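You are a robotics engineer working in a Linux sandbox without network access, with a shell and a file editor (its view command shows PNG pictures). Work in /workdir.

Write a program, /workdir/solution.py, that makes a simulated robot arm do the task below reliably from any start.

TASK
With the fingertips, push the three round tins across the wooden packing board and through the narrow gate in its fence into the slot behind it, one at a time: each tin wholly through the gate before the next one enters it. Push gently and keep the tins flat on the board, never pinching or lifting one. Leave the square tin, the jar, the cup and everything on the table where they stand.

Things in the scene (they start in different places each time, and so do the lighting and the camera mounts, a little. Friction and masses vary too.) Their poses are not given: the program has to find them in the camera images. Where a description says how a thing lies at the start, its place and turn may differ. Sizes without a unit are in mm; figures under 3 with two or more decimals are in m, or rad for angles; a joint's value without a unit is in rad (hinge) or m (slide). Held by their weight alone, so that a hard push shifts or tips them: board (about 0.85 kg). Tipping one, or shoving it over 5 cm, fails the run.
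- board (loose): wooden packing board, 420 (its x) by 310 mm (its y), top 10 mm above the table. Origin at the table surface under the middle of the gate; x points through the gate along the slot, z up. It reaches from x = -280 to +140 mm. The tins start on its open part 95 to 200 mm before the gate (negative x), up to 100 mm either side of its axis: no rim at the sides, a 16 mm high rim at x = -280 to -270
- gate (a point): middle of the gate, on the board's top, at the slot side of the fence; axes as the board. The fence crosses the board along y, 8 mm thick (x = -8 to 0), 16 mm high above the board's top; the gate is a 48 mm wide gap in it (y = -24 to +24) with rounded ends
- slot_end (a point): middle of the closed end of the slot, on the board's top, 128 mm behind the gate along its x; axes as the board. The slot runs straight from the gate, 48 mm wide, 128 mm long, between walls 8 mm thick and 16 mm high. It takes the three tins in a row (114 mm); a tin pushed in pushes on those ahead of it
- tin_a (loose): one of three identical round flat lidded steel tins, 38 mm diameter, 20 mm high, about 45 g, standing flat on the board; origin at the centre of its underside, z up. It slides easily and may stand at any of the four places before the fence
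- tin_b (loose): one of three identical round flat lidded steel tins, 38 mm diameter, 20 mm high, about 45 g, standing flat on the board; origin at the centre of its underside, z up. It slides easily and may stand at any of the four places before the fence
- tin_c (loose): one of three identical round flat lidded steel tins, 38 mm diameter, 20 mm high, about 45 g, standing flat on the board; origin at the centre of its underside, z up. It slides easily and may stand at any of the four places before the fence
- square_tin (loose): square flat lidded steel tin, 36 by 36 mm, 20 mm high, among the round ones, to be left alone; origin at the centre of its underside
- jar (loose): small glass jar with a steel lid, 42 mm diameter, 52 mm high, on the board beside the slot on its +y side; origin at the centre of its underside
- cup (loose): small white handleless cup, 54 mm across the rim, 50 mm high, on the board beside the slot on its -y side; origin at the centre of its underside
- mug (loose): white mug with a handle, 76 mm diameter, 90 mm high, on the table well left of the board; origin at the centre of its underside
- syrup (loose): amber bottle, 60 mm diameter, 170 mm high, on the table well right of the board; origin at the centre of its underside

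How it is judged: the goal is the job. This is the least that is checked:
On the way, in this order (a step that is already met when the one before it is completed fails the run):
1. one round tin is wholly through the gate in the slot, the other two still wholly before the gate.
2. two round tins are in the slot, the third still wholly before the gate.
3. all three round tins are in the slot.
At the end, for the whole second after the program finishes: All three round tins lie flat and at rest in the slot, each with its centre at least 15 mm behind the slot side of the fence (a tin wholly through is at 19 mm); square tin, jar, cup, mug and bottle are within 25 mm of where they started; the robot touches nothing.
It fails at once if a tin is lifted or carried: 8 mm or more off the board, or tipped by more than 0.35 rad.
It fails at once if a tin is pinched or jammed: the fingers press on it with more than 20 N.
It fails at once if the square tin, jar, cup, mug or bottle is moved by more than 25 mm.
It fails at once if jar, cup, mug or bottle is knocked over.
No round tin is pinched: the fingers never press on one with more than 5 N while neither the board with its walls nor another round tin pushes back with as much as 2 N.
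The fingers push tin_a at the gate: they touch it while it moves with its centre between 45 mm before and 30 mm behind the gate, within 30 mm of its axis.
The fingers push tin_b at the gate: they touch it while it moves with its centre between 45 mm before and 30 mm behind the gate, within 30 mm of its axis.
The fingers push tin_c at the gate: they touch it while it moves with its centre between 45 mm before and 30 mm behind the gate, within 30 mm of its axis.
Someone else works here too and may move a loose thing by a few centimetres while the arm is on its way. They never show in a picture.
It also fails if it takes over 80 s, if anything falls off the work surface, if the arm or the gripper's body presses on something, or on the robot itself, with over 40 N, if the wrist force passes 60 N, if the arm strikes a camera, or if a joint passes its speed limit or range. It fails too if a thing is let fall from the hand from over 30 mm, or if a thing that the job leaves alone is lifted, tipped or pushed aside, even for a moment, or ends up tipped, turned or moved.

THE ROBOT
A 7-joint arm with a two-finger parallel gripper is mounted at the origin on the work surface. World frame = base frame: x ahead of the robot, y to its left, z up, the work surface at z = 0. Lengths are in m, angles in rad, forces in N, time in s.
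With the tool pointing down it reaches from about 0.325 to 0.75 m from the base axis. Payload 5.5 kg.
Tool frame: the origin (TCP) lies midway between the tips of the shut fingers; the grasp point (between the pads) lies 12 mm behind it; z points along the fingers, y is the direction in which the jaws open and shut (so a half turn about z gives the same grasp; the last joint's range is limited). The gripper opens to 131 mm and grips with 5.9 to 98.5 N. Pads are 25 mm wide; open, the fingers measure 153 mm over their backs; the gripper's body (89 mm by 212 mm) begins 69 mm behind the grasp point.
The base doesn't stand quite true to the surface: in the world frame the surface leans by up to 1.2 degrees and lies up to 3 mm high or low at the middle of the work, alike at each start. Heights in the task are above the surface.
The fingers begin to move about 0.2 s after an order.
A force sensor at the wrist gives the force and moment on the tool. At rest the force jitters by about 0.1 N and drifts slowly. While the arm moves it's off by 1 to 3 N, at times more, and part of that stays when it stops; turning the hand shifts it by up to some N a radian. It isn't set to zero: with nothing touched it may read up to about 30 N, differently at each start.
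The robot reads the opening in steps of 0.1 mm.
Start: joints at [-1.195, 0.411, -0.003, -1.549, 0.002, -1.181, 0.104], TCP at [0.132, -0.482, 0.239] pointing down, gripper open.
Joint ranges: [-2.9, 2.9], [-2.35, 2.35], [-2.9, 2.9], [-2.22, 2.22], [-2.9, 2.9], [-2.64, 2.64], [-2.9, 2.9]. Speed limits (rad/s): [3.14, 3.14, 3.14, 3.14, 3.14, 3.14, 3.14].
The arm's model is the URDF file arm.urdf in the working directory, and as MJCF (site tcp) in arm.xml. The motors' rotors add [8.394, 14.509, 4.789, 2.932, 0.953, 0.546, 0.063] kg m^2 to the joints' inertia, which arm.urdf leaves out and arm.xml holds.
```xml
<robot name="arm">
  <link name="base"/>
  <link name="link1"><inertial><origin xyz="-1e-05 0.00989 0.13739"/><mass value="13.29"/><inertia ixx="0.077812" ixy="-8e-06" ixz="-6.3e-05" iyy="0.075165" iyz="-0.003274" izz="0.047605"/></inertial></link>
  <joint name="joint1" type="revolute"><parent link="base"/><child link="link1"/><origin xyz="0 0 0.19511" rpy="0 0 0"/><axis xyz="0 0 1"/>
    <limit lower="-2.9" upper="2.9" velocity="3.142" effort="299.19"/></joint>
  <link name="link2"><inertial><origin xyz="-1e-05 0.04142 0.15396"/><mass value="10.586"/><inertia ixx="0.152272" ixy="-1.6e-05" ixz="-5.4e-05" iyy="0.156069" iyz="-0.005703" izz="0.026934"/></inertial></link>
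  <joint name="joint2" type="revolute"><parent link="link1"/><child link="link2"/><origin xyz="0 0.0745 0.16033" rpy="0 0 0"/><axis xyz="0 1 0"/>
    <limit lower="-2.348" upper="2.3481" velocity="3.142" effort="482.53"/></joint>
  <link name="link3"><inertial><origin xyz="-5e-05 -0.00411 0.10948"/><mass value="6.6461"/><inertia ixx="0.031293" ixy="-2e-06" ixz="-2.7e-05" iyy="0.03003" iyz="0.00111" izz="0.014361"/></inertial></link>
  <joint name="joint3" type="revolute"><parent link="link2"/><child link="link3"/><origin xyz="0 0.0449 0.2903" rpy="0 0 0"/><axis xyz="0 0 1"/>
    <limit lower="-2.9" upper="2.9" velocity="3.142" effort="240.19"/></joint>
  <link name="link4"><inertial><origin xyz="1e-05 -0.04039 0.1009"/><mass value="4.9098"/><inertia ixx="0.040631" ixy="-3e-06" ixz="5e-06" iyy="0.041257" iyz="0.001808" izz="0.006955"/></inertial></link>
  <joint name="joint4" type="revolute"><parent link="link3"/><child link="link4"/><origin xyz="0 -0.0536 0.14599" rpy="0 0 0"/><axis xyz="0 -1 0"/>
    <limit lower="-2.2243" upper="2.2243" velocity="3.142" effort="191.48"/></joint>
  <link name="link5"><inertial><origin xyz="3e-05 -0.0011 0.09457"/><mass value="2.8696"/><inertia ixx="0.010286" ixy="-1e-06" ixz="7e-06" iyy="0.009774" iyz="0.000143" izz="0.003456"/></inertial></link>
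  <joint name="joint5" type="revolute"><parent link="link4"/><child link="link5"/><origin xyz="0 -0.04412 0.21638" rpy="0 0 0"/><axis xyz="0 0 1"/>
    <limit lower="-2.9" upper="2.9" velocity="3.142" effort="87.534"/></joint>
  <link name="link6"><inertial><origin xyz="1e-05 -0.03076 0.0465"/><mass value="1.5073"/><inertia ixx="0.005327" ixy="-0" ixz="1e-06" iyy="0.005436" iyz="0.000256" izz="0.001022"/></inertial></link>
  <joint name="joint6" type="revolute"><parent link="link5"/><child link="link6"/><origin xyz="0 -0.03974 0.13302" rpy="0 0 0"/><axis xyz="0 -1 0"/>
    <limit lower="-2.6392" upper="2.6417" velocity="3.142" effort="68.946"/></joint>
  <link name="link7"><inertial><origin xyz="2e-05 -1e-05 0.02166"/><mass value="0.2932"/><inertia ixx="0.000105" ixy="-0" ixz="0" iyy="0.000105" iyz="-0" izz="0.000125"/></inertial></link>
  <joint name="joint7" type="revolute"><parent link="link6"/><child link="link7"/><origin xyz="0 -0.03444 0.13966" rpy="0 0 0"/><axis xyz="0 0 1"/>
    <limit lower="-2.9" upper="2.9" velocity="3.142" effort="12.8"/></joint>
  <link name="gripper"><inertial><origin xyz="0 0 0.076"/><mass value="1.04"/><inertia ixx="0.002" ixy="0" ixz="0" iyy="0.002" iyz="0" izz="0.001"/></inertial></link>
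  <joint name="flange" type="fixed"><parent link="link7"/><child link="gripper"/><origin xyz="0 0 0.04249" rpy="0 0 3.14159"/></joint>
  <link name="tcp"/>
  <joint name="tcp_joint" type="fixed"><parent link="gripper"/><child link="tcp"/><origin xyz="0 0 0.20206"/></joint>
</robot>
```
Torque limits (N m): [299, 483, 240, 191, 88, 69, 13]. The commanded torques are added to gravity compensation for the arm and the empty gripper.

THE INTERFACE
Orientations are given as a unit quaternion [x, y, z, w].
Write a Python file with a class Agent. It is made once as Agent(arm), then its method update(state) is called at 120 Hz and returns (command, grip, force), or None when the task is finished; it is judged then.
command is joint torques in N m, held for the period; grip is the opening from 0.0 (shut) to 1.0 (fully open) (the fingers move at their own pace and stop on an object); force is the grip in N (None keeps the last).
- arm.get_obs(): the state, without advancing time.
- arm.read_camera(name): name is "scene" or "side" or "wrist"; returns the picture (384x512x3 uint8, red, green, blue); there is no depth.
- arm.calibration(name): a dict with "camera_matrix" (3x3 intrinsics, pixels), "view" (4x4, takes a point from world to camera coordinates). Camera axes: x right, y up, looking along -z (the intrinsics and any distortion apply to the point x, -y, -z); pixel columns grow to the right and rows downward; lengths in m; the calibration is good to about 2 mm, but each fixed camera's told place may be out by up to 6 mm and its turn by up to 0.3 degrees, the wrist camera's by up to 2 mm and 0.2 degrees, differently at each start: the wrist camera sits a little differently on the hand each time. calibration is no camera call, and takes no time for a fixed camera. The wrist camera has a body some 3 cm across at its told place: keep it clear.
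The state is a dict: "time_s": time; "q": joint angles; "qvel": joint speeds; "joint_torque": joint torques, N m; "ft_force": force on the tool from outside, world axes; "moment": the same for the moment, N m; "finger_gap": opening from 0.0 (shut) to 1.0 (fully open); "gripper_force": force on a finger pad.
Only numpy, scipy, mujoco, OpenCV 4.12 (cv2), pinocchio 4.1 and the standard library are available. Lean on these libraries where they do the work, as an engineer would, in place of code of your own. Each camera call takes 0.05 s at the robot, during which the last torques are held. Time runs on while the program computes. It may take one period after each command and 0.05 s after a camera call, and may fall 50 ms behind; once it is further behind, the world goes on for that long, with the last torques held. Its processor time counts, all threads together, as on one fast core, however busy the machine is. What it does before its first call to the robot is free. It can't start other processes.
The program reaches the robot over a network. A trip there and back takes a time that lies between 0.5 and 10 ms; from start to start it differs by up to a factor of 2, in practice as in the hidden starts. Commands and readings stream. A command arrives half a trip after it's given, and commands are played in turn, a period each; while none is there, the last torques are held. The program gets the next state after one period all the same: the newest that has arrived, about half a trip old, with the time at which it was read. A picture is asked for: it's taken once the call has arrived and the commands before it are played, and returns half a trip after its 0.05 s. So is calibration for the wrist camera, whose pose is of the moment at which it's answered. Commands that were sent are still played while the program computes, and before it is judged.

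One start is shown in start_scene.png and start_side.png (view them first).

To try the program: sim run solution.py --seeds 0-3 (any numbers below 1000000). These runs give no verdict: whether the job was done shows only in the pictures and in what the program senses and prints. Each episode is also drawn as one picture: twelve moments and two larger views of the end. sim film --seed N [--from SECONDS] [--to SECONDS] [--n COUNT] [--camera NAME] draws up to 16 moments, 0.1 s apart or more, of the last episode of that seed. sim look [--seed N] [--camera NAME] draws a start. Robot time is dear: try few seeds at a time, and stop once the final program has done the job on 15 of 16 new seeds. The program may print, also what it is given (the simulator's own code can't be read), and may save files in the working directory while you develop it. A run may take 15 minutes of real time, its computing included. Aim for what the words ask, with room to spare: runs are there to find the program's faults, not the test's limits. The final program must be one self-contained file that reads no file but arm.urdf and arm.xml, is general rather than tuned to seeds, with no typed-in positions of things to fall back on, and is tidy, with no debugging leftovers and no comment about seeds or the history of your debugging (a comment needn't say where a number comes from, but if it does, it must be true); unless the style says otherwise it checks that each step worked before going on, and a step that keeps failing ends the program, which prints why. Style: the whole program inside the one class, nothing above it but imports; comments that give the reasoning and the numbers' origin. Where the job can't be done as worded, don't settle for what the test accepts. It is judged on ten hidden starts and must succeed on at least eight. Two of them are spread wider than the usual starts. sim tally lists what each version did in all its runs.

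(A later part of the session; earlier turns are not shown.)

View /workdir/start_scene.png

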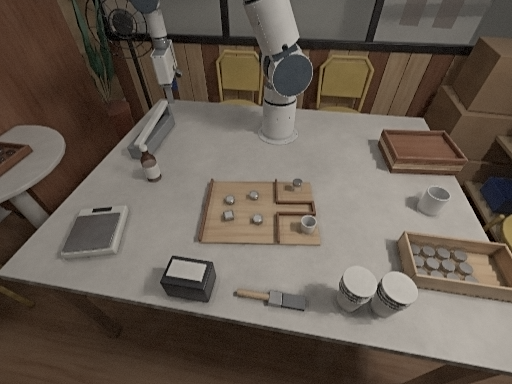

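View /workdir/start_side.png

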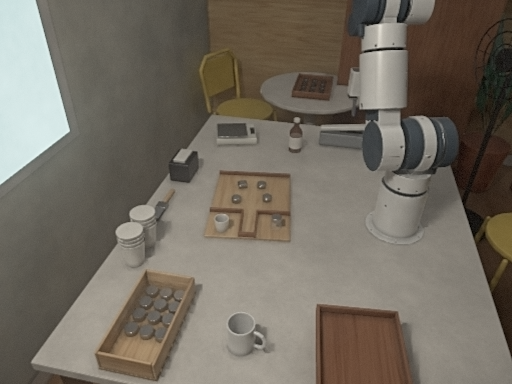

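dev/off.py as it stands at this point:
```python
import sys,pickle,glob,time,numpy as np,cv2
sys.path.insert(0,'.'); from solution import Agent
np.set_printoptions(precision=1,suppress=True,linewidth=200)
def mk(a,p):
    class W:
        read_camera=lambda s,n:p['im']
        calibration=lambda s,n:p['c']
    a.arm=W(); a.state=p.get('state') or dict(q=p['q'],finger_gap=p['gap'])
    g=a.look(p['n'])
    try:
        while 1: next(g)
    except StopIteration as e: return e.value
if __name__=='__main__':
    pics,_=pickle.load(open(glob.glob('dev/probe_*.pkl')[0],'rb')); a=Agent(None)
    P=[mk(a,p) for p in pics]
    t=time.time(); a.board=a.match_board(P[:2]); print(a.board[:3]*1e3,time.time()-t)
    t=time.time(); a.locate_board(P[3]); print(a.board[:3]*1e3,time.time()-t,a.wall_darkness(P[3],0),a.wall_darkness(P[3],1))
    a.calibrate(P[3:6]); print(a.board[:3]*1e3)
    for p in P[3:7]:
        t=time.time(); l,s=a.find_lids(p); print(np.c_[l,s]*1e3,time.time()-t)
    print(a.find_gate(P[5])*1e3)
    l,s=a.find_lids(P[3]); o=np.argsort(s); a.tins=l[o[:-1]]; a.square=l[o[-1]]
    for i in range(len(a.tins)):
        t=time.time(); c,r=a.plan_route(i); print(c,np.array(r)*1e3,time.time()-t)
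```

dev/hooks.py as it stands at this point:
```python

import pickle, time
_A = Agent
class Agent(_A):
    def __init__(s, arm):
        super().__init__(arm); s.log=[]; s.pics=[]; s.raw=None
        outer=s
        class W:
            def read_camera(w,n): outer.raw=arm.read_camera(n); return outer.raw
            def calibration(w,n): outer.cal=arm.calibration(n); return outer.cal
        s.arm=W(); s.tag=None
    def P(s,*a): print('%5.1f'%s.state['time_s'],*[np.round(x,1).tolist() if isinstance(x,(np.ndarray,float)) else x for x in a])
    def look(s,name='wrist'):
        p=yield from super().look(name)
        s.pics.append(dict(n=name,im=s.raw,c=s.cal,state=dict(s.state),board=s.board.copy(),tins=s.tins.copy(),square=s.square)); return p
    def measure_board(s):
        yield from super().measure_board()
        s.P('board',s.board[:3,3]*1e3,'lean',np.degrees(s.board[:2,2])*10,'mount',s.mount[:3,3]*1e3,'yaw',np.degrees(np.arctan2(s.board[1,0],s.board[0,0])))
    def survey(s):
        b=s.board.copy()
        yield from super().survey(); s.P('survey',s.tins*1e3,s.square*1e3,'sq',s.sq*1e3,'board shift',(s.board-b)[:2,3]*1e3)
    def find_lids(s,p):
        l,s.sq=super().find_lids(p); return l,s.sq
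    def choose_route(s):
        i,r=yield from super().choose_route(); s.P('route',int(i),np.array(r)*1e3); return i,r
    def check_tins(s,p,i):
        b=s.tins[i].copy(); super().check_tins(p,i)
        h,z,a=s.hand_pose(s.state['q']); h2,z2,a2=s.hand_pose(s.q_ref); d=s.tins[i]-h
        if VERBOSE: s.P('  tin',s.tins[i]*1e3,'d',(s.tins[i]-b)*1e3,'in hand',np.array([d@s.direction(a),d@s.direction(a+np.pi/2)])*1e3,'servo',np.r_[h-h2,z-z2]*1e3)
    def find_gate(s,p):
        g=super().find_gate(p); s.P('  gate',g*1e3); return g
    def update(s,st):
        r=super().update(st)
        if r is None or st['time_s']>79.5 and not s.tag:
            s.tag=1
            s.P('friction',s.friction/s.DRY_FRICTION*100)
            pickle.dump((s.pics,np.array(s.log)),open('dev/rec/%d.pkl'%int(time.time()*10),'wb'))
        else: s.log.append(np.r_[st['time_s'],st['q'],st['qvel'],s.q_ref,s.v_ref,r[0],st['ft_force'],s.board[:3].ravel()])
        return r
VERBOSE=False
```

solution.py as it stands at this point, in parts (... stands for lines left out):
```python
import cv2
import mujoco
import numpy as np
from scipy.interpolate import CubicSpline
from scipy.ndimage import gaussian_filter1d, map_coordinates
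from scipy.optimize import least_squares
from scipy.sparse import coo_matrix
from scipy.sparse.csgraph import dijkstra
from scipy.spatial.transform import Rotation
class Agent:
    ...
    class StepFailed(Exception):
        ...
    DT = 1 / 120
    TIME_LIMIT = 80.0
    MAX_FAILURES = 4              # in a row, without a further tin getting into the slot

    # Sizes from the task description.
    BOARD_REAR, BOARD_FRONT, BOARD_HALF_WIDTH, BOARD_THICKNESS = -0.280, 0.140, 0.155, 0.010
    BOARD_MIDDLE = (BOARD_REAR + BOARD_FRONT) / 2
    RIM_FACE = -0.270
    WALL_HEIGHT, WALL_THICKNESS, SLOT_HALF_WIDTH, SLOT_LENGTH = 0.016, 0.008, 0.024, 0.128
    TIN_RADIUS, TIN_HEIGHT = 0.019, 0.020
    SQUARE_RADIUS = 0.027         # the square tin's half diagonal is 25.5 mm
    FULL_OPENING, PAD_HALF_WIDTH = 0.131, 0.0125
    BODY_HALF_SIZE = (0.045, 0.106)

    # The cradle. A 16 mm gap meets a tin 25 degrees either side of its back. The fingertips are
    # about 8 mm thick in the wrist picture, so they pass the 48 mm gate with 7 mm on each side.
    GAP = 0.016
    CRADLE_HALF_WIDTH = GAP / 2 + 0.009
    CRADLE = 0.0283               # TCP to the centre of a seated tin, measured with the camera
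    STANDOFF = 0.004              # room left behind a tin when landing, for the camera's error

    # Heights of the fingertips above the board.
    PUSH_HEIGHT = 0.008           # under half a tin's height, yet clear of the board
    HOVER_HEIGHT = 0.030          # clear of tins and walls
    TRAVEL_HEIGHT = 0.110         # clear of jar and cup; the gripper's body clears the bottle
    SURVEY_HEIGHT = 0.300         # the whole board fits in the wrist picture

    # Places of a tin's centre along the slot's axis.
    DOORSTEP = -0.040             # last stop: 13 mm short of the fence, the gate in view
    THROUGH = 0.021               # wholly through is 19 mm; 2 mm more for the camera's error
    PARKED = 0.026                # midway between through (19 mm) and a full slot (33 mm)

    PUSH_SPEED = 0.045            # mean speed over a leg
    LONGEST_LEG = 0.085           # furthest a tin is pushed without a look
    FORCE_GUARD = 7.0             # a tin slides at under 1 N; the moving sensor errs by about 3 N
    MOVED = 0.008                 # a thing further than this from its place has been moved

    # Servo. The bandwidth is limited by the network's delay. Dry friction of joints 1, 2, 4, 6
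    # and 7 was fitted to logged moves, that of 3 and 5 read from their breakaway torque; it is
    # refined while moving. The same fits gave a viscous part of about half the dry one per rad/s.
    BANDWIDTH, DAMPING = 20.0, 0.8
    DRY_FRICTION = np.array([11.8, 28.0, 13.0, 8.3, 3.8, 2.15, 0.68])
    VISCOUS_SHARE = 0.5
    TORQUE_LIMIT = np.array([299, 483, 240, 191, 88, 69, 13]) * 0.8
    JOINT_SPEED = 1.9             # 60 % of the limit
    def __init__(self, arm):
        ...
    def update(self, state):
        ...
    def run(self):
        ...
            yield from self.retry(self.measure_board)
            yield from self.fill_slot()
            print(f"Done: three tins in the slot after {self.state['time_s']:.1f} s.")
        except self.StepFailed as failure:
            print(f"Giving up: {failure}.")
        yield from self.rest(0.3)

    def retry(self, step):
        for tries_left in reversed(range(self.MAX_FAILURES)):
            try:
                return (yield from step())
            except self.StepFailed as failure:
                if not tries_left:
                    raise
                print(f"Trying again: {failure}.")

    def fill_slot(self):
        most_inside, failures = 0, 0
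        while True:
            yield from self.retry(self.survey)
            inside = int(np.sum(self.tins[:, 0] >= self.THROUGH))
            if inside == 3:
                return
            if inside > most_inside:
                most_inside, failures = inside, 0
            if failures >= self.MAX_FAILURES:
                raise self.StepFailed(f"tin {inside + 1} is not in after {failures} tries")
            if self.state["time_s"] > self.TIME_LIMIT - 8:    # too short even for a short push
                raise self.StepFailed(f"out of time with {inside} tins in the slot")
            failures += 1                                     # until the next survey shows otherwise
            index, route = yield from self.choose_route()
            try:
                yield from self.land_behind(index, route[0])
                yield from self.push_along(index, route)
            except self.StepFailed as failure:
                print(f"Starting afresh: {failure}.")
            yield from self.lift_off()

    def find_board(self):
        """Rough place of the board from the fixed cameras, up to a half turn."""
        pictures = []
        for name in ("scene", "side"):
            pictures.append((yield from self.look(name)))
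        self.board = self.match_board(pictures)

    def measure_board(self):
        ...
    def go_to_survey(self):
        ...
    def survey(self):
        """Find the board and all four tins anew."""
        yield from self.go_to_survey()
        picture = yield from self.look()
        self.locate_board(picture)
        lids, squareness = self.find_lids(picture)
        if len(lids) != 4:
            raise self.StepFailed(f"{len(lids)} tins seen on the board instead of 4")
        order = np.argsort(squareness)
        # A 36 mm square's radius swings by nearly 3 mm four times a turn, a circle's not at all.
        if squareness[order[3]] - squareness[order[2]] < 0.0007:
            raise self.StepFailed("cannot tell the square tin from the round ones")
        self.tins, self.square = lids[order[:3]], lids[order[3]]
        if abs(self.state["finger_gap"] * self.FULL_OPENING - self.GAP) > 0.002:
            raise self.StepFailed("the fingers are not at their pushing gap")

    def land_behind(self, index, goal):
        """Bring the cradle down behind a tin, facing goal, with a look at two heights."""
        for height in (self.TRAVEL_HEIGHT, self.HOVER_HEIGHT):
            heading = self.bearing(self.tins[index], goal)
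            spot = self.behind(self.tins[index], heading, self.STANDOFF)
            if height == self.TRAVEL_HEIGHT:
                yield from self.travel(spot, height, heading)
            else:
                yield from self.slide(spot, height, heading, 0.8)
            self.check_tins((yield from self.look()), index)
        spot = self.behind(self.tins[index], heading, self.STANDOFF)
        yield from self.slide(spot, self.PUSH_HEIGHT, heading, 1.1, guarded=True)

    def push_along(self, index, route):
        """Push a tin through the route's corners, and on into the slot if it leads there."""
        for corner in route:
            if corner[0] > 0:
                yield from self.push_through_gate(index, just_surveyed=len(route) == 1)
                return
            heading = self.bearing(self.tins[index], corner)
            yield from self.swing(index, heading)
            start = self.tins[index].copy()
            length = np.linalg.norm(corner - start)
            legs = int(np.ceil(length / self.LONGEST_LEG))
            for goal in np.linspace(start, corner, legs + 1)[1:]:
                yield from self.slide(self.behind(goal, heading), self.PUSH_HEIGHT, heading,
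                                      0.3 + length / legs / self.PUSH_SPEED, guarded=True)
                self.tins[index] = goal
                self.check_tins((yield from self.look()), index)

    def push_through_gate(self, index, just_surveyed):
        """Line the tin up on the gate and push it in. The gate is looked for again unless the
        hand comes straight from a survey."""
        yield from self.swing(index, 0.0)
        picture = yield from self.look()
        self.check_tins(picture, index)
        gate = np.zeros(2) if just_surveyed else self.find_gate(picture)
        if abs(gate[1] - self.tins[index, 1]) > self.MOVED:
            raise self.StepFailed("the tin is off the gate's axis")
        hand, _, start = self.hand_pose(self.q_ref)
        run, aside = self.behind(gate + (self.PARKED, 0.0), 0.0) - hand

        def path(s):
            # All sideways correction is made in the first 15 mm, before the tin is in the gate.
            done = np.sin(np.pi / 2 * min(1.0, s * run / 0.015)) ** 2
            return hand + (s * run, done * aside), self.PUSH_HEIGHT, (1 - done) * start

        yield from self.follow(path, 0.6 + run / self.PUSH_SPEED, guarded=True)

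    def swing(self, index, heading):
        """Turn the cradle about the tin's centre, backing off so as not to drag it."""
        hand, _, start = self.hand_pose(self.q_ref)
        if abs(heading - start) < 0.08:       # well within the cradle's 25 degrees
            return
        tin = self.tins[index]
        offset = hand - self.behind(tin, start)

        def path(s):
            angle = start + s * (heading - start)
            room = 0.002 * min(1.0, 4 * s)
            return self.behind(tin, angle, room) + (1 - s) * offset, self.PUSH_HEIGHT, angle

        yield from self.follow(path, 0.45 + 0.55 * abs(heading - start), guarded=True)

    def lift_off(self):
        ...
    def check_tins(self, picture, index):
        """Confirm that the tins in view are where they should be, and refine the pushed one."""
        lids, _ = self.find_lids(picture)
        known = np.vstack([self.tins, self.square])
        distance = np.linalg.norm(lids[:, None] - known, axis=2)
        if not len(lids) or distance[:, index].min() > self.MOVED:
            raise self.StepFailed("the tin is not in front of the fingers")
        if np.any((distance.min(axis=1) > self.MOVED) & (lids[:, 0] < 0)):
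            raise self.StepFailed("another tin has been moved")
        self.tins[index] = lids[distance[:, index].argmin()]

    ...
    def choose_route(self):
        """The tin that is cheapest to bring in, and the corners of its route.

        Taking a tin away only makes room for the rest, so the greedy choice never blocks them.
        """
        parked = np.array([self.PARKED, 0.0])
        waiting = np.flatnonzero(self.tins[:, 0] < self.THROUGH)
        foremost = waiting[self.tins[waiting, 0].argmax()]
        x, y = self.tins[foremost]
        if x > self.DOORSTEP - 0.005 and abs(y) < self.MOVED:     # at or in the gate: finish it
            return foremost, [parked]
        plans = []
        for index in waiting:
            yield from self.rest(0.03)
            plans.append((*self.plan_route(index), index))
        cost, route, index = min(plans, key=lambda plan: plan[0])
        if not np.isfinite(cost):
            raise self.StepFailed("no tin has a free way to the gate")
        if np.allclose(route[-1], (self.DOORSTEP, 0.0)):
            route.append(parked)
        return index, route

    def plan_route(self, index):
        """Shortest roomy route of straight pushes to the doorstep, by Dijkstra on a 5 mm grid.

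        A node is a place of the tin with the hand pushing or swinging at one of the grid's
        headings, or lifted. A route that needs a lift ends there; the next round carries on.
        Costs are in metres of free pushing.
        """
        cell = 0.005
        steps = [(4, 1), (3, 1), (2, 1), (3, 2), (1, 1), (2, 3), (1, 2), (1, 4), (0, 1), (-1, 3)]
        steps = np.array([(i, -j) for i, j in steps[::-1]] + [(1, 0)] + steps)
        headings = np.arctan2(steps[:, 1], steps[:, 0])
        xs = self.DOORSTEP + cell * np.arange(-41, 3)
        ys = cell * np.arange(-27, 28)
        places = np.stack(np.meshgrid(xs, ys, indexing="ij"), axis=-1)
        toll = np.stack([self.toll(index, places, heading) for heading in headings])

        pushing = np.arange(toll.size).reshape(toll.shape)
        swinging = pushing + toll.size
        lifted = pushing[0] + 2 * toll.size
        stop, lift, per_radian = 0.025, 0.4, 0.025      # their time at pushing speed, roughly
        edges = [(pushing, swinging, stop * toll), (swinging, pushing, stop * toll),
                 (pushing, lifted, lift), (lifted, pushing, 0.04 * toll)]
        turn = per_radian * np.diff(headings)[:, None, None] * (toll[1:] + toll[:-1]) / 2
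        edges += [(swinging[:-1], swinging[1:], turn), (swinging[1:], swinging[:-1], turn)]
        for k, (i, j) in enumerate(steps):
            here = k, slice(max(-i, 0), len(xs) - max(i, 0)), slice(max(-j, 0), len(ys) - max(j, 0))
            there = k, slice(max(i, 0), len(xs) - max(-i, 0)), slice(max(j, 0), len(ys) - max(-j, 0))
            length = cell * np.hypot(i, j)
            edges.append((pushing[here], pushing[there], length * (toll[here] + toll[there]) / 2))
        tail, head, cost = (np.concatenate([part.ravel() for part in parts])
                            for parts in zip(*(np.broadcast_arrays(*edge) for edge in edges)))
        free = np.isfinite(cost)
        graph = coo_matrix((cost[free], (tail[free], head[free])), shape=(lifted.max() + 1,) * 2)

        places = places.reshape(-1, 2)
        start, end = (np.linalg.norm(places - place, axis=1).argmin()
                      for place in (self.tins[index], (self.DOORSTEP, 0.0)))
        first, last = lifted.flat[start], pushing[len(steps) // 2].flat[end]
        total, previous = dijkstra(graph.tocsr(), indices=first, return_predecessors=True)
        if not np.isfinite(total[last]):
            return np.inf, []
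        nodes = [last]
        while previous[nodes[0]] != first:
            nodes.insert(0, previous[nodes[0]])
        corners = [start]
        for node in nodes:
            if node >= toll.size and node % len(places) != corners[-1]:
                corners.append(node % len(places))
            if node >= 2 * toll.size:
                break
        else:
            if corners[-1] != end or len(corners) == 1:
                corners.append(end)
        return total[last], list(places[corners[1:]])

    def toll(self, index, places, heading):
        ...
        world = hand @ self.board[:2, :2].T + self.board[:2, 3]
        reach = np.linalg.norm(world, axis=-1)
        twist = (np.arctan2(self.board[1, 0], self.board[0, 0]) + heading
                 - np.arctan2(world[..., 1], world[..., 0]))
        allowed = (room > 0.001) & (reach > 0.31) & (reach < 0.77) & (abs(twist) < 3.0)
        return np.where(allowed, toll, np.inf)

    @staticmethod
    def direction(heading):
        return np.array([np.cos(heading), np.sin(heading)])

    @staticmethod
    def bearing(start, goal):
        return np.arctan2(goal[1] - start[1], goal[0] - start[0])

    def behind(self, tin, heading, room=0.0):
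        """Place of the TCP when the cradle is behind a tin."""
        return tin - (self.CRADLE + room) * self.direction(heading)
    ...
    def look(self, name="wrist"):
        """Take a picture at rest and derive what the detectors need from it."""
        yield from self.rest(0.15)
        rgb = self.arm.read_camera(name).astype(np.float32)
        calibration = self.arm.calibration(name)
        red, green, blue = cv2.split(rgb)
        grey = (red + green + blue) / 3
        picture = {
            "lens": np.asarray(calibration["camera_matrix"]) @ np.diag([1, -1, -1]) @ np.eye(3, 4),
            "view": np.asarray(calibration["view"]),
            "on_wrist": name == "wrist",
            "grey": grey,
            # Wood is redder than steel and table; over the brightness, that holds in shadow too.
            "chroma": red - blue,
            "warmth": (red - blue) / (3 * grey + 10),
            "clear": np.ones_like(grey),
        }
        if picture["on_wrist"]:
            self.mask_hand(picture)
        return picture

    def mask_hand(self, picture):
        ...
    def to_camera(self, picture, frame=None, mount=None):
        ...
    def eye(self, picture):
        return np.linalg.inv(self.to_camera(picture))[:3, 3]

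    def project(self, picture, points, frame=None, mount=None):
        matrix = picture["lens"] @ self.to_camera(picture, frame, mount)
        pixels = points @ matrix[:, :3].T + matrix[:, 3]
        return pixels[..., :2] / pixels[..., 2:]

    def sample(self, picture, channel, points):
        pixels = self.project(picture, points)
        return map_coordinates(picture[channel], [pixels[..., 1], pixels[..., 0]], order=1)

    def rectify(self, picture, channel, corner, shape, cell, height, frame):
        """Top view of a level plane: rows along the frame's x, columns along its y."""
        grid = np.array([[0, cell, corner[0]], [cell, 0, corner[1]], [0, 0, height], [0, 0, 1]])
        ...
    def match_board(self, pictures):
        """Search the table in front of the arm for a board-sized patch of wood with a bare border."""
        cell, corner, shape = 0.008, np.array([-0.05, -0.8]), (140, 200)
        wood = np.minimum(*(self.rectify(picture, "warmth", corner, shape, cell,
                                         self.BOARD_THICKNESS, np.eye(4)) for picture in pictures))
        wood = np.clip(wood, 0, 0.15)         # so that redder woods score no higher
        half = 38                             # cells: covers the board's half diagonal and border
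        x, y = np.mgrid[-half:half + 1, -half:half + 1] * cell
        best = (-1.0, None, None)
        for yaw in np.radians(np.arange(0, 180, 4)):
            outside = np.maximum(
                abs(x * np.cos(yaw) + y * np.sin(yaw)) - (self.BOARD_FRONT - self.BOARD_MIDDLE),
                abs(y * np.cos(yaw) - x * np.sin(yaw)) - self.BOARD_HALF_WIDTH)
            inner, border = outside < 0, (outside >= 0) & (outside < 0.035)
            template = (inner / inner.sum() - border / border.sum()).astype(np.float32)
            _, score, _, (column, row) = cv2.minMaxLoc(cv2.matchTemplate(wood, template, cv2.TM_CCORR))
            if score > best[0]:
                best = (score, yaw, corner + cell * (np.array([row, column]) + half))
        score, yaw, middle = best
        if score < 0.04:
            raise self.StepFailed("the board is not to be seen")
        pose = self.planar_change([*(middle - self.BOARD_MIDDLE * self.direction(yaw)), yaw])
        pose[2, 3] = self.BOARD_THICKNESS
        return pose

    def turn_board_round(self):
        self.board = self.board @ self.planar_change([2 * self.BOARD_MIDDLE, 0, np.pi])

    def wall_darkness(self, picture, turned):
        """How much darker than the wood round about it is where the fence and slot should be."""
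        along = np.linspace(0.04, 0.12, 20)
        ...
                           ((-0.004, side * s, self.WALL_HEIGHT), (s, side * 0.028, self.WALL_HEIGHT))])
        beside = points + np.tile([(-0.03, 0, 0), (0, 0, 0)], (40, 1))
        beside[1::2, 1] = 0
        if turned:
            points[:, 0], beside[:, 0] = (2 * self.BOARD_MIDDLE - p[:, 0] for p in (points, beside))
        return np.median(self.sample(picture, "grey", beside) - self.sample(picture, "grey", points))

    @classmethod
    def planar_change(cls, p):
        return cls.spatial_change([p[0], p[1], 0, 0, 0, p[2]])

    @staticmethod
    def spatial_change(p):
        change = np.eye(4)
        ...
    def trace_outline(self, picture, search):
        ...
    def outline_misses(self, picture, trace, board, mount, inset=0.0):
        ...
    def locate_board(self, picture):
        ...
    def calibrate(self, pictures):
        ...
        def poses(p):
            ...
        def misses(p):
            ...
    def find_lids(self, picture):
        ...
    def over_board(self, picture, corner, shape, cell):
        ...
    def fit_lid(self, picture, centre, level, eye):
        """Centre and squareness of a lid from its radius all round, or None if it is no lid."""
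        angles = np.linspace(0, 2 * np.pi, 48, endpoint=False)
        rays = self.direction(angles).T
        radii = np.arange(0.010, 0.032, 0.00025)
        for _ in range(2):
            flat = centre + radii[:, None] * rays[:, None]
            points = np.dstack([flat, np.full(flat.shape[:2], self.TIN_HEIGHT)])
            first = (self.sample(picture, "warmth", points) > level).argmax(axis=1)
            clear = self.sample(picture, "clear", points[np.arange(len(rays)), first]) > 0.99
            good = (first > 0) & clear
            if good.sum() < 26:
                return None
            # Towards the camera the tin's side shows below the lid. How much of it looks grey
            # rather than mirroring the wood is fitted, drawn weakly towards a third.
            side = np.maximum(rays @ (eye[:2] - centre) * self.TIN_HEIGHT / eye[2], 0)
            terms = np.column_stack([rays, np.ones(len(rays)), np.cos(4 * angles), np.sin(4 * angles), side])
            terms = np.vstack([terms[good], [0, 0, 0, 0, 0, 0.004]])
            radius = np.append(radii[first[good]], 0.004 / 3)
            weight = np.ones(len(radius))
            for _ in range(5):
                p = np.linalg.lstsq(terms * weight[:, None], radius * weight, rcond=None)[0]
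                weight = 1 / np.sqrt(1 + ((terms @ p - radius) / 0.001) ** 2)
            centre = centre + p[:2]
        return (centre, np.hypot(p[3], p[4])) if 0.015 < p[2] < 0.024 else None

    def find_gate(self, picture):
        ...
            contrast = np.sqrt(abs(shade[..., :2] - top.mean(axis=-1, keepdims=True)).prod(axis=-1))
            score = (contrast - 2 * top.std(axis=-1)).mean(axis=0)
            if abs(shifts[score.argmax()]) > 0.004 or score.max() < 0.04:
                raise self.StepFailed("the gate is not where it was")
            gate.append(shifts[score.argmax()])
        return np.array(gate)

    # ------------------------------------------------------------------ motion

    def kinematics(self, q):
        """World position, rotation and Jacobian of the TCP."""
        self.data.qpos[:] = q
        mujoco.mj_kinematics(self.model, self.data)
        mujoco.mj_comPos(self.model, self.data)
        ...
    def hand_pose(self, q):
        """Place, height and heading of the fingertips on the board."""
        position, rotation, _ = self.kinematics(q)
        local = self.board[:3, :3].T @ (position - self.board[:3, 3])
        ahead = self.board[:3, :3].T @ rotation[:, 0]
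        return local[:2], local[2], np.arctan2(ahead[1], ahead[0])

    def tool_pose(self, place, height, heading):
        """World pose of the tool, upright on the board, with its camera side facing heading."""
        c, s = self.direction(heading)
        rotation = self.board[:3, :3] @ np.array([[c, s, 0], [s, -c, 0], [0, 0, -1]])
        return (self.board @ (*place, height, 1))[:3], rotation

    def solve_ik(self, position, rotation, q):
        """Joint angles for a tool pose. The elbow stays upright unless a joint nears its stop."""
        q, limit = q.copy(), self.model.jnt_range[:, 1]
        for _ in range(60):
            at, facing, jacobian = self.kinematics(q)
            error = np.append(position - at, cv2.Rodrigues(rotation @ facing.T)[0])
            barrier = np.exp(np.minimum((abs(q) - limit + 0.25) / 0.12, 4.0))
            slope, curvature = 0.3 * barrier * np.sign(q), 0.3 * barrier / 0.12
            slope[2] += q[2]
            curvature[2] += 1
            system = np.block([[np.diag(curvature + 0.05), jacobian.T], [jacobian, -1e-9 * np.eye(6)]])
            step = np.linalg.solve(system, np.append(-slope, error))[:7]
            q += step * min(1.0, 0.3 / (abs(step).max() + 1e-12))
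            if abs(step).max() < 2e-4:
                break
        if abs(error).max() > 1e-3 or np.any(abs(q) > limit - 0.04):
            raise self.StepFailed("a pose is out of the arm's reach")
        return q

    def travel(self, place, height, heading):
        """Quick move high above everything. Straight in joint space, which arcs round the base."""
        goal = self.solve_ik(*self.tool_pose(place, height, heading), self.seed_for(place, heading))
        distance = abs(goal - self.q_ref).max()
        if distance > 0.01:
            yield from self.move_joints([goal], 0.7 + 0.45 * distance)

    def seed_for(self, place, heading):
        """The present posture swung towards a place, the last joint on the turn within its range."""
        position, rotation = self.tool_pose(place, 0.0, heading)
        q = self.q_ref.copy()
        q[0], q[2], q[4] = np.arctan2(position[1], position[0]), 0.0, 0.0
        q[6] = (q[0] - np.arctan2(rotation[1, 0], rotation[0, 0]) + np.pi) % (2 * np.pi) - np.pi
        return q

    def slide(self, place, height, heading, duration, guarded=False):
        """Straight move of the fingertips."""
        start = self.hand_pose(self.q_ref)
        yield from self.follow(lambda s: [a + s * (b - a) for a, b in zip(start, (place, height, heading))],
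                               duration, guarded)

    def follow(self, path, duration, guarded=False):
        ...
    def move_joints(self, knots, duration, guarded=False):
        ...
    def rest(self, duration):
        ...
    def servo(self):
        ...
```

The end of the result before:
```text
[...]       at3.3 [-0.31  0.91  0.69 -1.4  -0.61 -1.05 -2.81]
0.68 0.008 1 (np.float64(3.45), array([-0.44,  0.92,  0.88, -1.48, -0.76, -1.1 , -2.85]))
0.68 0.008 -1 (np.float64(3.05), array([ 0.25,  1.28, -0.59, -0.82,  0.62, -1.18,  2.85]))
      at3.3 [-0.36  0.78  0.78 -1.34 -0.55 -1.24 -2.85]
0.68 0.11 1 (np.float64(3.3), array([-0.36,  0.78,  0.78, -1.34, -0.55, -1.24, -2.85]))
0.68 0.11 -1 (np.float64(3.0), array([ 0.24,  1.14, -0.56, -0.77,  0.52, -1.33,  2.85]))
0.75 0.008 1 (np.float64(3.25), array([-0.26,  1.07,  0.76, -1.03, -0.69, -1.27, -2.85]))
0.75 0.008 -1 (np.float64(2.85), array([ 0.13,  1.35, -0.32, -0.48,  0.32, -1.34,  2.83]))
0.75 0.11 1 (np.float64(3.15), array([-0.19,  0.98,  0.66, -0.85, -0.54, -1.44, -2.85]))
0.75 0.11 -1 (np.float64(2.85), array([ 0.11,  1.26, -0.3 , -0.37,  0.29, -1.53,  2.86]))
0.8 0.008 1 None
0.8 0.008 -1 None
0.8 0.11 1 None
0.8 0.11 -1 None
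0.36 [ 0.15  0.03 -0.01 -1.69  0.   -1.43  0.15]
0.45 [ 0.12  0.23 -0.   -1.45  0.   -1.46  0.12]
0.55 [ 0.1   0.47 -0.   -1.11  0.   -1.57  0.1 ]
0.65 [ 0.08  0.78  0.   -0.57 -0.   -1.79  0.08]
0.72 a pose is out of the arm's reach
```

```bash
cd /workdir; python - <<'E'
exec(open('dev/ed.py').read())
rep("SURVEY_HEIGHT = 0.300 ","SURVEY_HEIGHT = 0.345 ")
rep("DOORSTEP = -0.040             # last stop: 13 mm short of the fence, the gate in view","DOORSTEP = -0.038             # last stop: 11 mm short of the fence, the gate in view")
rep('''    STANDOFF =''','''    SKEW = 0.25                   # the hand may face this far off the push: about half of 25 degrees
    STANDOFF =''')
rep('''    FORCE_GUARD =''','''    STOP_COST, SWING_COST = 0.025, 0.025      # pushing that takes as long as a stop or start, a radian
    FORCE_GUARD =''')
rep("PUSH_SPEED = 0.045 ","PUSH_SPEED = 0.050 ")
between('    def retry(','    def fill_slot','''    def retry(self, step):
        for attempt in range(self.MAX_FAILURES):
            try:
                return (yield from step(attempt))
            except self.StepFailed as failure:
                if attempt == self.MAX_FAILURES - 1:
                    raise
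                print(f"Trying again: {failure}.")

''')
rep("def find_board(self):","def find_board(self, _attempt):")
between('    def measure_board(','        self.locate_board(picture)','''    def measure_board(self, attempt):
        """Full pose of the board, with the table's height and lean, from three wrist pictures."""
        above = yield from self.look_from_above(attempt)
        self.locate_board(above)
        # The outline is the same after a half turn; the walls are not.
        turned = self.board @ self.planar_change([2 * self.BOARD_MIDDLE, 0, np.pi])
        self.board = max(self.board, turned, key=lambda pose: self.wall_redness(above, pose))
        # Lower pictures fix the height by parallax; turned ones show up the camera's mount error.
        pictures, side = [above], self.near_side()
        for place, height, heading in (((-0.16, 0.0), 0.17, -0.6), ((-0.03, 0.02 * side), 0.20, 0.6)):
            yield from self.travel(place, height, heading * side)
            pictures.append((yield from self.look()))
        self.calibrate(pictures)

    def near_side(self):
        """Sign of y on the board's side nearer the robot."""
        return -np.sign(self.board[:2, 1] @ self.board[:2, 3])

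    def look_from_above(self, attempt):
        """Picture of the whole board, its length along the picture's long side.

        The fingers hide only the near end of the fence. Leaning the hand outwards keeps the wrist
        within reach of a far board. Each further attempt looks from a little higher and aside.
        """
        side = self.near_side()
        yield from self.travel((0.03 + 0.015 * attempt, 0.07 * side), self.SURVEY_HEIGHT + 0.015 * attempt,
                               -side * np.pi / 2, lean=0.15)
        return (yield from self.look())

    def survey(self, attempt):
        """Find the board and all four tins anew."""
        picture = yield from self.look_from_above(attempt)
''')
rep('''            heading = self.bearing(self.tins[index], goal)
''','''            heading = self.facing(self.tins[index], self.bearing(self.tins[index], goal))
''')
between('''            heading = self.bearing(self.tins[index], corner)''','''                yield from self.slide(self.behind(goal''','''            start = self.tins[index].copy()
            bearing = self.bearing(start, corner)
            yield from self.swing(index, self.facing(start, bearing))
            length = np.linalg.norm(corner - start)
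            legs = int(np.ceil(length / self.LONGEST_LEG))
            for goal in np.linspace(start, corner, legs + 1)[1:]:
                heading = self.facing(goal, bearing)
''')
between('''        gate = np.zeros(2) if''','''        def path(s):
            # All''','''        if not just_surveyed:
            self.check_gate(picture)
        if abs(self.tins[index, 1]) > self.MOVED:
            raise self.StepFailed("the tin is off the gate's axis")
        hand, _, start = self.hand_pose(self.q_ref)
        run, aside = self.behind((self.PARKED, 0.0), 0.0) - hand

''')
between('''        if np.any((distance.min(axis=1)''','''        self.tins[index] = lids[''','''        rims = known[:, None] + self.SQUARE_RADIUS * self.direction(np.arange(8) * np.pi / 4)
        in_view = (self.sample(picture, "clear", self.at_height(rims, self.TIN_HEIGHT)) > 0.99).all(axis=1)
        strange = (distance.min(axis=1) > self.MOVED) & (lids[:, 0] < 0)
        missing = (distance.min(axis=0) > self.MOVED) & (known[:, 0] < 0) & in_view
        if strange.any() or missing.any():
            raise self.StepFailed("another tin has been moved")
''')
rep('''        if np.allclose(route[-1], (self.DOORSTEP, 0.0)):
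            route.append(parked)
''','''        if np.allclose(route[-1], (self.DOORSTEP, 0.0)):
            route = self.straighten(index, route) + [parked]
''')
rep("(1, 2), (1, 4), (0, 1)","(1, 2), (1, 3), (1, 5), (0, 1)")
rep("np.arange(-41, 3)","np.arange(-41, 1)")
rep('''        stop, lift, per_radian = 0.025, 0.4, 0.025      # their time at pushing speed, roughly
        edges = [(pushing, swinging, stop * toll), (swinging, pushing, stop * toll),
                 (pushing, lifted, lift), (lifted, pushing, 0.04 * toll)]
        turn = per_radian *''','''        stop, lift = self.STOP_COST * toll, 7.0 * self.PUSH_SPEED      # a new round takes about 7 s
        edges = [(pushing, swinging, stop), (swinging, pushing, stop),
                 (pushing, lifted, lift), (lifted, pushing, stop)]
        turn = self.SWING_COST *''')
between('    def toll(','    @staticmethod\n    def bearing','''    def straighten(self, index, route):
        """Drop the corners that only the grid's few headings called for."""
        while len(route) > 1:
            shorter = min((route[:k] + route[k + 1:] for k in range(len(route) - 1)),
                          key=lambda corners: self.route_cost(index, corners))
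            if self.route_cost(index, shorter) >= self.route_cost(index, route):
                break
            route = shorter
        return route

    def route_cost(self, index, route):
        """Cost of a route to the doorstep at any headings, reckoned as on the grid."""
        corners = [self.tins[index], *route]
        bearings = [self.bearing(a, b) for a, b in zip(corners, corners[1:])] + [0.0]
        cost = self.STOP_COST * self.toll(index, corners[0], bearings[0])
        for start, end, bearing, onward in zip(corners, corners[1:], bearings, bearings[1:]):
            push = self.toll(index, np.linspace(start, end, 40), bearing).mean()
            swing = self.toll(index, end, np.linspace(bearing, onward, 12)).mean()
            cost += (push * np.linalg.norm(end - start)
                     + swing * (2 * self.STOP_COST + self.SWING_COST * abs(onward - bearing)))
        return cost

    def toll(self, index, places, bearing):
        """Cost factor of pushing a tin at these places along a bearing; inf where barred."""
        heading = self.facing(places, bearing)
        ahead, left = self.direction(heading), self.direction(heading + np.pi / 2)
        hand = self.behind(places, heading, self.STANDOFF / 2)
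        half_length = self.PAD_HALF_WIDTH + self.STANDOFF / 2
        extent = half_length * abs(ahead[..., 0]) + self.CRADLE_HALF_WIDTH * abs(left[..., 0])
        room = np.minimum(hand[..., 0] - extent - self.RIM_FACE,
                          -self.WALL_THICKNESS - hand[..., 0] - extent)
        others = [(tin, self.TIN_RADIUS + 0.002) for tin in np.delete(self.tins, index, axis=0)]
        for centre, radius in others + [(self.square, self.SQUARE_RADIUS)]:
            along = np.maximum(abs(np.sum((centre - hand) * ahead, axis=-1)) - half_length, 0)
            across = np.maximum(abs(np.sum((centre - hand) * left, axis=-1)) - self.CRADLE_HALF_WIDTH, 0)
            # A tin that already stands too close to its neighbour may still be pushed away.
            apart = min(radius + self.TIN_RADIUS, np.linalg.norm(self.tins[index] - centre) - 0.005)
            room = np.minimum(np.minimum(room, np.hypot(along, across) - radius),
                              np.linalg.norm(places - centre, axis=-1) - apart)
        # Less than 14 mm of room costs ever more, and so does a skewed hand.
        skew = abs(heading - bearing) / self.SKEW
        toll = 1 + (np.maximum(0.014 - room, 0) / 0.003) ** 2 + skew
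        # Keep the gripper's body over the board where possible: the bottle stands beyond the rim.
        body = self.BODY_HALF_SIZE[0] * abs(ahead[..., 0]) + self.BODY_HALF_SIZE[1] * abs(left[..., 0])
        toll = toll + (np.maximum(self.BOARD_REAR - hand[..., 0] + body, 0) / 0.02) ** 2
        reach, _ = self.from_base(hand)
        return np.where((room > 0.001) & (skew < 1) & (reach > 0.31) & (reach < 0.76), toll, np.inf)

    def from_base(self, places):
        """Distance from the base's axis, and the heading that points straight away from it."""
        outward = places + self.board[:2, :2].T @ self.board[:2, 3]
        return np.linalg.norm(outward, axis=-1), np.arctan2(outward[..., 1], outward[..., 0])

    def facing(self, places, bearing):
        """The hand's heading for a push along a bearing: the same, if the last joint allows it."""
        reach, outward = self.from_base(self.behind(places, bearing))
        # How far round from outward solve_ik can turn the hand at each reach, less a margin.
        most = np.interp(reach, (0.30, 0.38, 0.45, 0.68, 0.76), (2.1, 2.8, 3.1, 3.15, 2.95))
        return np.clip(bearing, outward - 2.7, outward + most)

    @staticmethod
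    def direction(heading):
        return np.stack([np.cos(heading), np.sin(heading)], axis=-1)

    @staticmethod
    def at_height(places, height):
        return np.concatenate([places, np.full((*places.shape[:-1], 1), height)], axis=-1)

''')
rep('''            "grey": grey,
''','')
rep('''        grey = (red + green + blue) / 3
''','')
rep('''            "warmth": (red - blue) / (3 * grey + 10),
            "clear": np.ones_like(grey),
''','''            "warmth": (red - blue) / (red + green + blue + 10),
            # The walls' wood is red-brown, the board's yellow-brown.
            "redness": red - 2 * green + blue,
            "clear": np.ones_like(red),
''')
rep("Wood is redder than steel","Wood is warmer than steel")
rep("so that redder woods","so that warmer woods")
rep('''    def sample(self, picture, channel, points):
        pixels = self.project(picture, points)''','''    def sample(self, picture, channel, points, frame=None):
        pixels = self.project(picture, points, frame)''')
between('    def turn_board_round','    @classmethod','''    def wall_redness(self, picture, board):
        """Mean redness where the fence and the slot's walls would be with the board so placed."""
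        half = self.WALL_THICKNESS / 2
        walls = [place for side in (-1, 1) for s in np.linspace(0.04, 0.11, 20)
                 for place in ((-half, side * s), (s, side * (self.SLOT_HALF_WIDTH + half)))]
        return self.sample(picture, "redness", self.at_height(np.array(walls), self.WALL_HEIGHT), board).mean()

''')
rep("rays = self.direction(angles).T","rays = self.direction(angles)")
rep('''            flat = centre + radii[:, None] * rays[:, None]
            points = np.dstack([flat, np.full(flat.shape[:2], self.TIN_HEIGHT)])
''','''            points = self.at_height(centre + radii[:, None] * rays[:, None], self.TIN_HEIGHT)
''')
between('    def find_gate(','    # ------------------------------------------------------------------ motion','''    def check_gate(self, picture):
        """Confirm in a close picture that the fence (for x) and the slot's walls (for y) lie where
        they were surveyed."""
        shifts = np.arange(-0.012, 0.0121, 0.0005)
        half = self.WALL_THICKNESS / 2
        band = np.concatenate([[-half - 0.002, half + 0.002], np.linspace(-half, half, 9)])
        fence = [(-half, side * y) for side in (-1, 1) for y in np.linspace(0.04, 0.09, 20)]
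        slot = [(x, side * (self.SLOT_HALF_WIDTH + half)) for side in (-1, 1)
                for x in np.linspace(0.006, 0.026, 20)]
        for middles, across in ((fence, (1, 0)), (slot, (0, 1))):
            places = np.array(middles)[:, None, None] + (shifts[:, None] + band)[..., None] * across
            redness = self.sample(picture, "redness", self.at_height(places, self.WALL_HEIGHT)).mean(axis=0)
            score = redness[:, 2:].mean(axis=1) - redness[:, :2].mean(axis=1)
            # A wall stands out by 5 grey levels or more; 3 mm is well within the gate's 5 mm play.
            if abs(shifts[score.argmax()]) > 0.003 or score.max() < 2.0:
                raise self.StepFailed("the gate is not where it was")

''')
rep('''    def tool_pose(self, place, height, heading):
        """World pose of the tool, upright on the board, with its camera side facing heading."""
        c, s = self.direction(heading)
        rotation = self.board[:3, :3] @ np.array([[c, s, 0], [s, -c, 0], [0, 0, -1]])
''','''    def tool_pose(self, place, height, heading, lean=0.0):
        """World pose of the tool, its camera side facing heading, pointing down or ahead by lean."""
        rotation = self.board[:3, :3] @ Rotation.from_euler("ZYX", (heading, -lean, np.pi)).as_matrix()
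''')
between('    def travel(','    def slide(','''    def travel(self, place, height, heading, lean=0.0):
        """Quick move high above everything. Straight in joint space, which arcs round the base."""
        position, rotation = self.tool_pose(place, height, heading, lean)
        # Start the search facing the place, with the last joint on the right turn.
        guess = self.q_ref.copy()
        guess[0], guess[2], guess[4] = np.arctan2(position[1], position[0]), 0.0, 0.0
        guess[6] = np.clip(self.from_base(place)[1] - heading, -2.5, 2.5)
        goal = self.solve_ik(position, rotation, guess)
        yield from self.move_joints([goal], 0.7 + 0.45 * abs(goal - self.q_ref).max())

''')
rep("            at, facing, jacobian = self.kinematics(q)\n            error = np.append(position - at, cv2.Rodrigues(rotation @ facing.T)[0])","            at, turned, jacobian = self.kinematics(q)\n            error = np.append(position - at, cv2.Rodrigues(rotation @ turned.T)[0])")
rep("SLOT_HALF_WIDTH, SLOT_LENGTH = 0.016, 0.008, 0.024, 0.128","SLOT_HALF_WIDTH = 0.016, 0.008, 0.024")
save()
h=open('dev/hooks.py').read()
h=h.replace("def measure_board(s):","def measure_board(s,k):").replace("measure_board()","measure_board(k)").replace("def survey(s):","def survey(s,k):").replace("super().survey()","super().survey(k)")
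h=h.replace("""    def find_gate(s,p):
        g=super().find_gate(p); s.P('  gate',g*1e3); return g""","""    def check_gate(s,p):
        s.pics[-1]['gate']=True; super().check_gate(p)""").replace("dict(n=name,","dict(mount=s.mount.copy(),n=name,")
open('dev/hooks.py','w').write(h)
E
cat > dev/plan_test.py <<'E'
# offline: random layouts -> planner + every IK call of the real executor, with perfect sensing
import sys; sys.path.insert(0,'dev')
from off import *
class T(Agent):
    def look(s,n='wrist'):
        s.t+=.24; return None; yield
    def check_tins(s,p,i): pass
    def check_gate(s,p): pass
    def rest(s,d): s.t+=d; return; yield
    def move_joints(s,k,d,guarded=False):
        q0=s.q_ref; 
        for q in s.g(k,d): pass
        return; yield
    def g(s,k,d):
        for i,_ in enumerate(Agent.move_joints(s,k,d)):
            s.t+=s.DT; s.qm=np.maximum(s.qm,abs(s.q_ref)); s.vm=max(s.vm,abs(s.v_ref).max()); s.am=max(s.am,abs(s.a_ref).max())
            if i%8==0:
                h,z,a=s.hand_pose(s.q_ref); s.zmin=min(s.zmin,z)
                if z<.11: s.over=min(s.over,h[0]-.045*abs(np.cos(a))-.106*abs(np.sin(a)))
                if z<.021:
                    d_=s.square-h; s.cl=min(s.cl,np.hypot(max(abs(d_@s.direction(a))-.0125,0),max(abs(d_@s.direction(a+np.pi/2))-.017,0))-.0255, np.linalg.norm(s.square-h-.0283*s.direction(a))-.0445)
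            yield
rng=np.random.default_rng(int(sys.argv[1])); res=[]
def drain(g):
    try:
        while 1: next(g)
    except StopIteration as e: return e.value
for n in range(int(sys.argv[2])):
    a=T(None); a.t=8; a.qm=np.zeros(7); a.vm=a.am=0; a.zmin=a.cl=1; a.over=0
    a.board=a.planar_change([rng.uniform(.43,.64),rng.uniform(-.09,.24),np.radians(rng.uniform(70,105))]); a.board[2,3]=.008
    while 1:
        P=np.c_[rng.uniform(-.22,-.06,4),rng.uniform(-.12,.12,4)]; D=np.linalg.norm(P[:,None]-P,axis=2)+np.eye(4)
        if D.min()>.056 and (abs(P[3,1])>.06 or P[3,0]<-.14): break
    a.tins=P[:3].copy(); a.square=P[3]; a.q_ref=np.array([-1.195,.411,0,-1.549,0,-1.181,.104]); a.state=dict(ft_force=np.zeros(3))
    try:
        drain(a.look_from_above(3)); drain(a.travel((-.16,0),.17,-.6)); drain(a.travel((-.03,.02),.2,.6)); a.t=6; lifts=0
        for k in range(8):
            drain(a.look_from_above(0))
            if (a.tins[:,0]>0).all(): break
            i,r=drain(a.choose_route()); drain(a.land_behind(i,r[0])); drain(a.push_along(i,r)); drain(a.lift_off())
            if r[-1][0]>0: a.tins[a.tins[:,0]>0,0]+=.038; a.tins[i]=(.026,0)
            else: lifts+=1
        res.append([a.t,lifts,a.vm,a.am,a.zmin*1e3,a.cl*1e3,a.over*1e3,*a.qm])
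    except a.StepFailed as e: print(e,a.board[:2,3]*1e3,np.degrees(np.arctan2(a.board[1,0],a.board[0,0])).round(),(a.tins*1e3).round().tolist(),a.square*1e3)
np.set_printoptions(precision=2); print(len(res)); print(np.percentile(res,[0,5,50,95,100],axis=0))
E
for i in 1 2 3 4; do OMP_NUM_THREADS=1 python dev/plan_test.py $i 100 > dev/pt$i.txt 2>&1 & done; wait; cat dev/pt?.txt
```

```text
no tin has a free way to the gate [629.7   6.9] 90.0 [[26.0, 0.0], [64.0, 0.0], [-163.0, -114.0]] [-142.8   87.9]
no tin has a free way to the gate [448.6  88.9] 78.0 [[-139.0, 115.0], [26.0, 0.0], [-195.0, 98.0]] [-186.9  -55.9]
98
[[  45.63    0.      1.9     4.73    7.89    8.34 -348.82    1.19    0.71    0.      1.55    0.04    1.38    1.56]
 [  47.66    0.      1.9     5.14    7.95   11.67 -307.16    1.19    0.74    0.02    1.55    0.06    1.38    1.85]
 [  50.99    0.      1.9     5.75    8.     21.21 -290.21    1.19    0.91    0.16    1.91    0.18    1.42    2.34]
 [  56.6     0.      1.9     6.18    8.     59.52 -246.66    1.19    1.17    0.45    2.09    0.55    1.55    2.77]
 [  66.16    1.      1.9     6.27    8.     97.59 -214.31    1.19    1.27    0.54    2.13    0.68    1.69    2.8 ]]
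no tin has a free way to the gate [481.8 151.7] 80.0 [[-84.0, 32.0], [-210.0, -99.0], [-72.0, -30.0]] [-142.  -104.7]
no tin has a free way to the gate [638.8  27.1] 104.0 [[64.0, 0.0], [26.0, 0.0], [-130.0, -88.0]] [-77.2 108.4]
no tin has a free way to the gate [442.1 115.3] 100.0 [[-85.0, -32.0], [-62.0, 31.0], [-156.0, 6.0]] [-127.8  -74.5]
97
[[  45.98    0.      1.9     4.76    7.44   12.11 -343.77    1.19    0.71    0.      1.55    0.01    1.38    1.48]
 [  47.3     0.      1.9     5.4     7.97   12.92 -307.04    1.19    0.75    0.02    1.55    0.05    1.38    1.79]
 [  51.54    0.      1.9     5.84    8.     25.2  -288.71    1.19    0.95    0.14    1.89    0.16    1.43    2.36]
 [  57.68    0.      1.9     6.15    8.     75.32 -247.22    1.19    1.21    0.44    2.11    0.63    1.56    2.77]
 [  60.63    0.      1.9     6.32    8.     83.42 -239.02    1.19    1.28    0.51    2.13    0.68    1.7     2.8 ]]
no tin has a free way to the gate [632.   15.2] 105.0 [[-186.0, -111.0], [64.0, 0.0], [26.0, 0.0]] [-86.4  65.5]
no tin has a free way to the gate [633.3 -84. ] 103.0 [[26.0, 0.0], [-114.0, -105.0], [64.0, 0.0]] [-205.6   79.4]
no tin has a free way to the gate [621.6 -62.7] 98.0 [[26.0, 0.0], [64.0, 0.0], [-191.0, -115.0]] [-102.6   99.3]
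no tin has a free way to the gate [631.4   3.2] 100.0 [[-103.0, -107.0], [26.0, 0.0], [-160.0, -98.0]] [-170.9   88.2]
no tin has a free way to the gate [621.9  32.6] 97.0 [[26.0, 0.0], [-146.0, -118.0], [64.0, 0.0]] [-182.1  113.3]
no tin has a free way to the gate [617.8 -76.7] 100.0 [[26.0, 0.0], [64.0, 0.0], [-150.0, -119.0]] [-192.9  -10.9]
94
[[  45.09    0.      1.9     4.93    7.89    7.21 -344.06    1.19    0.7     0.      1.55    0.02    1.38    1.57]
 [  46.7     0.      1.9     5.34    7.95   10.68 -313.84    1.19    0.76    0.01    1.55    0.04    1.38    1.86]
 [  51.51    0.      1.9     5.83    8.     19.61 -288.36    1.19    0.93    0.17    1.87    0.19    1.43    2.44]
 [  56.9     0.      1.9     6.18    8.     72.22 -239.88    1.19    1.22    0.46    2.11    0.58    1.56    2.77]
 [  63.49    1.      1.9     6.66    8.    112.61 -223.77    1.19    1.29    0.51    2.13    0.69    1.69    2.8 ]]
no tin has a free way to the gate [639.  -17.1] 97.0 [[64.0, 0.0], [-214.0, -119.0], [26.0, 0.0]] [-188.3    9. ]
no tin has a free way to the gate [626.2 -20.7] 84.0 [[64.0, 0.0], [-217.0, -115.0], [26.0, 0.0]] [-101.3   88.3]
no tin has a free way to the gate [598.2 -22.7] 94.0 [[-129.0, -110.0], [-67.0, 38.0], [-84.0, -25.0]] [-168.7   30.6]
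no tin has a free way to the gate [447.  130.4] 74.0 [[64.0, 0.0], [26.0, 0.0], [-166.0, 103.0]] [-160.5   10.8]
no tin has a free way to the gate [622.3 117.5] 102.0 [[26.0, 0.0], [64.0, 0.0], [-129.0, -110.0]] [-212.9 -107.7]
no tin has a free way to the gate [610.5  38.9] 105.0 [[64.0, 0.0], [-172.0, -111.0], [26.0, 0.0]] [-78.3  74.6]
94
[[  46.95    0.      1.9     4.76    6.25   10.21 -348.59    1.19    0.71    0.      1.55    0.02    1.38    1.46]
 [  47.93    0.      1.9     5.32    7.92   11.66 -316.85    1.19    0.75    0.01    1.55    0.04    1.38    1.7 ]
 [  51.06    0.      1.9     5.9     8.     20.27 -289.29    1.19    0.95    0.14    1.87    0.15    1.43    2.37]
 [  57.45    0.      1.9     6.2     8.     67.24 -248.66    1.19    1.23    0.45    2.11    0.6     1.57    2.77]
 [  61.02    1.      1.9     7.13    8.     95.77 -217.43    1.19    1.29    0.55    2.13    0.68    1.67    2.81]]
```

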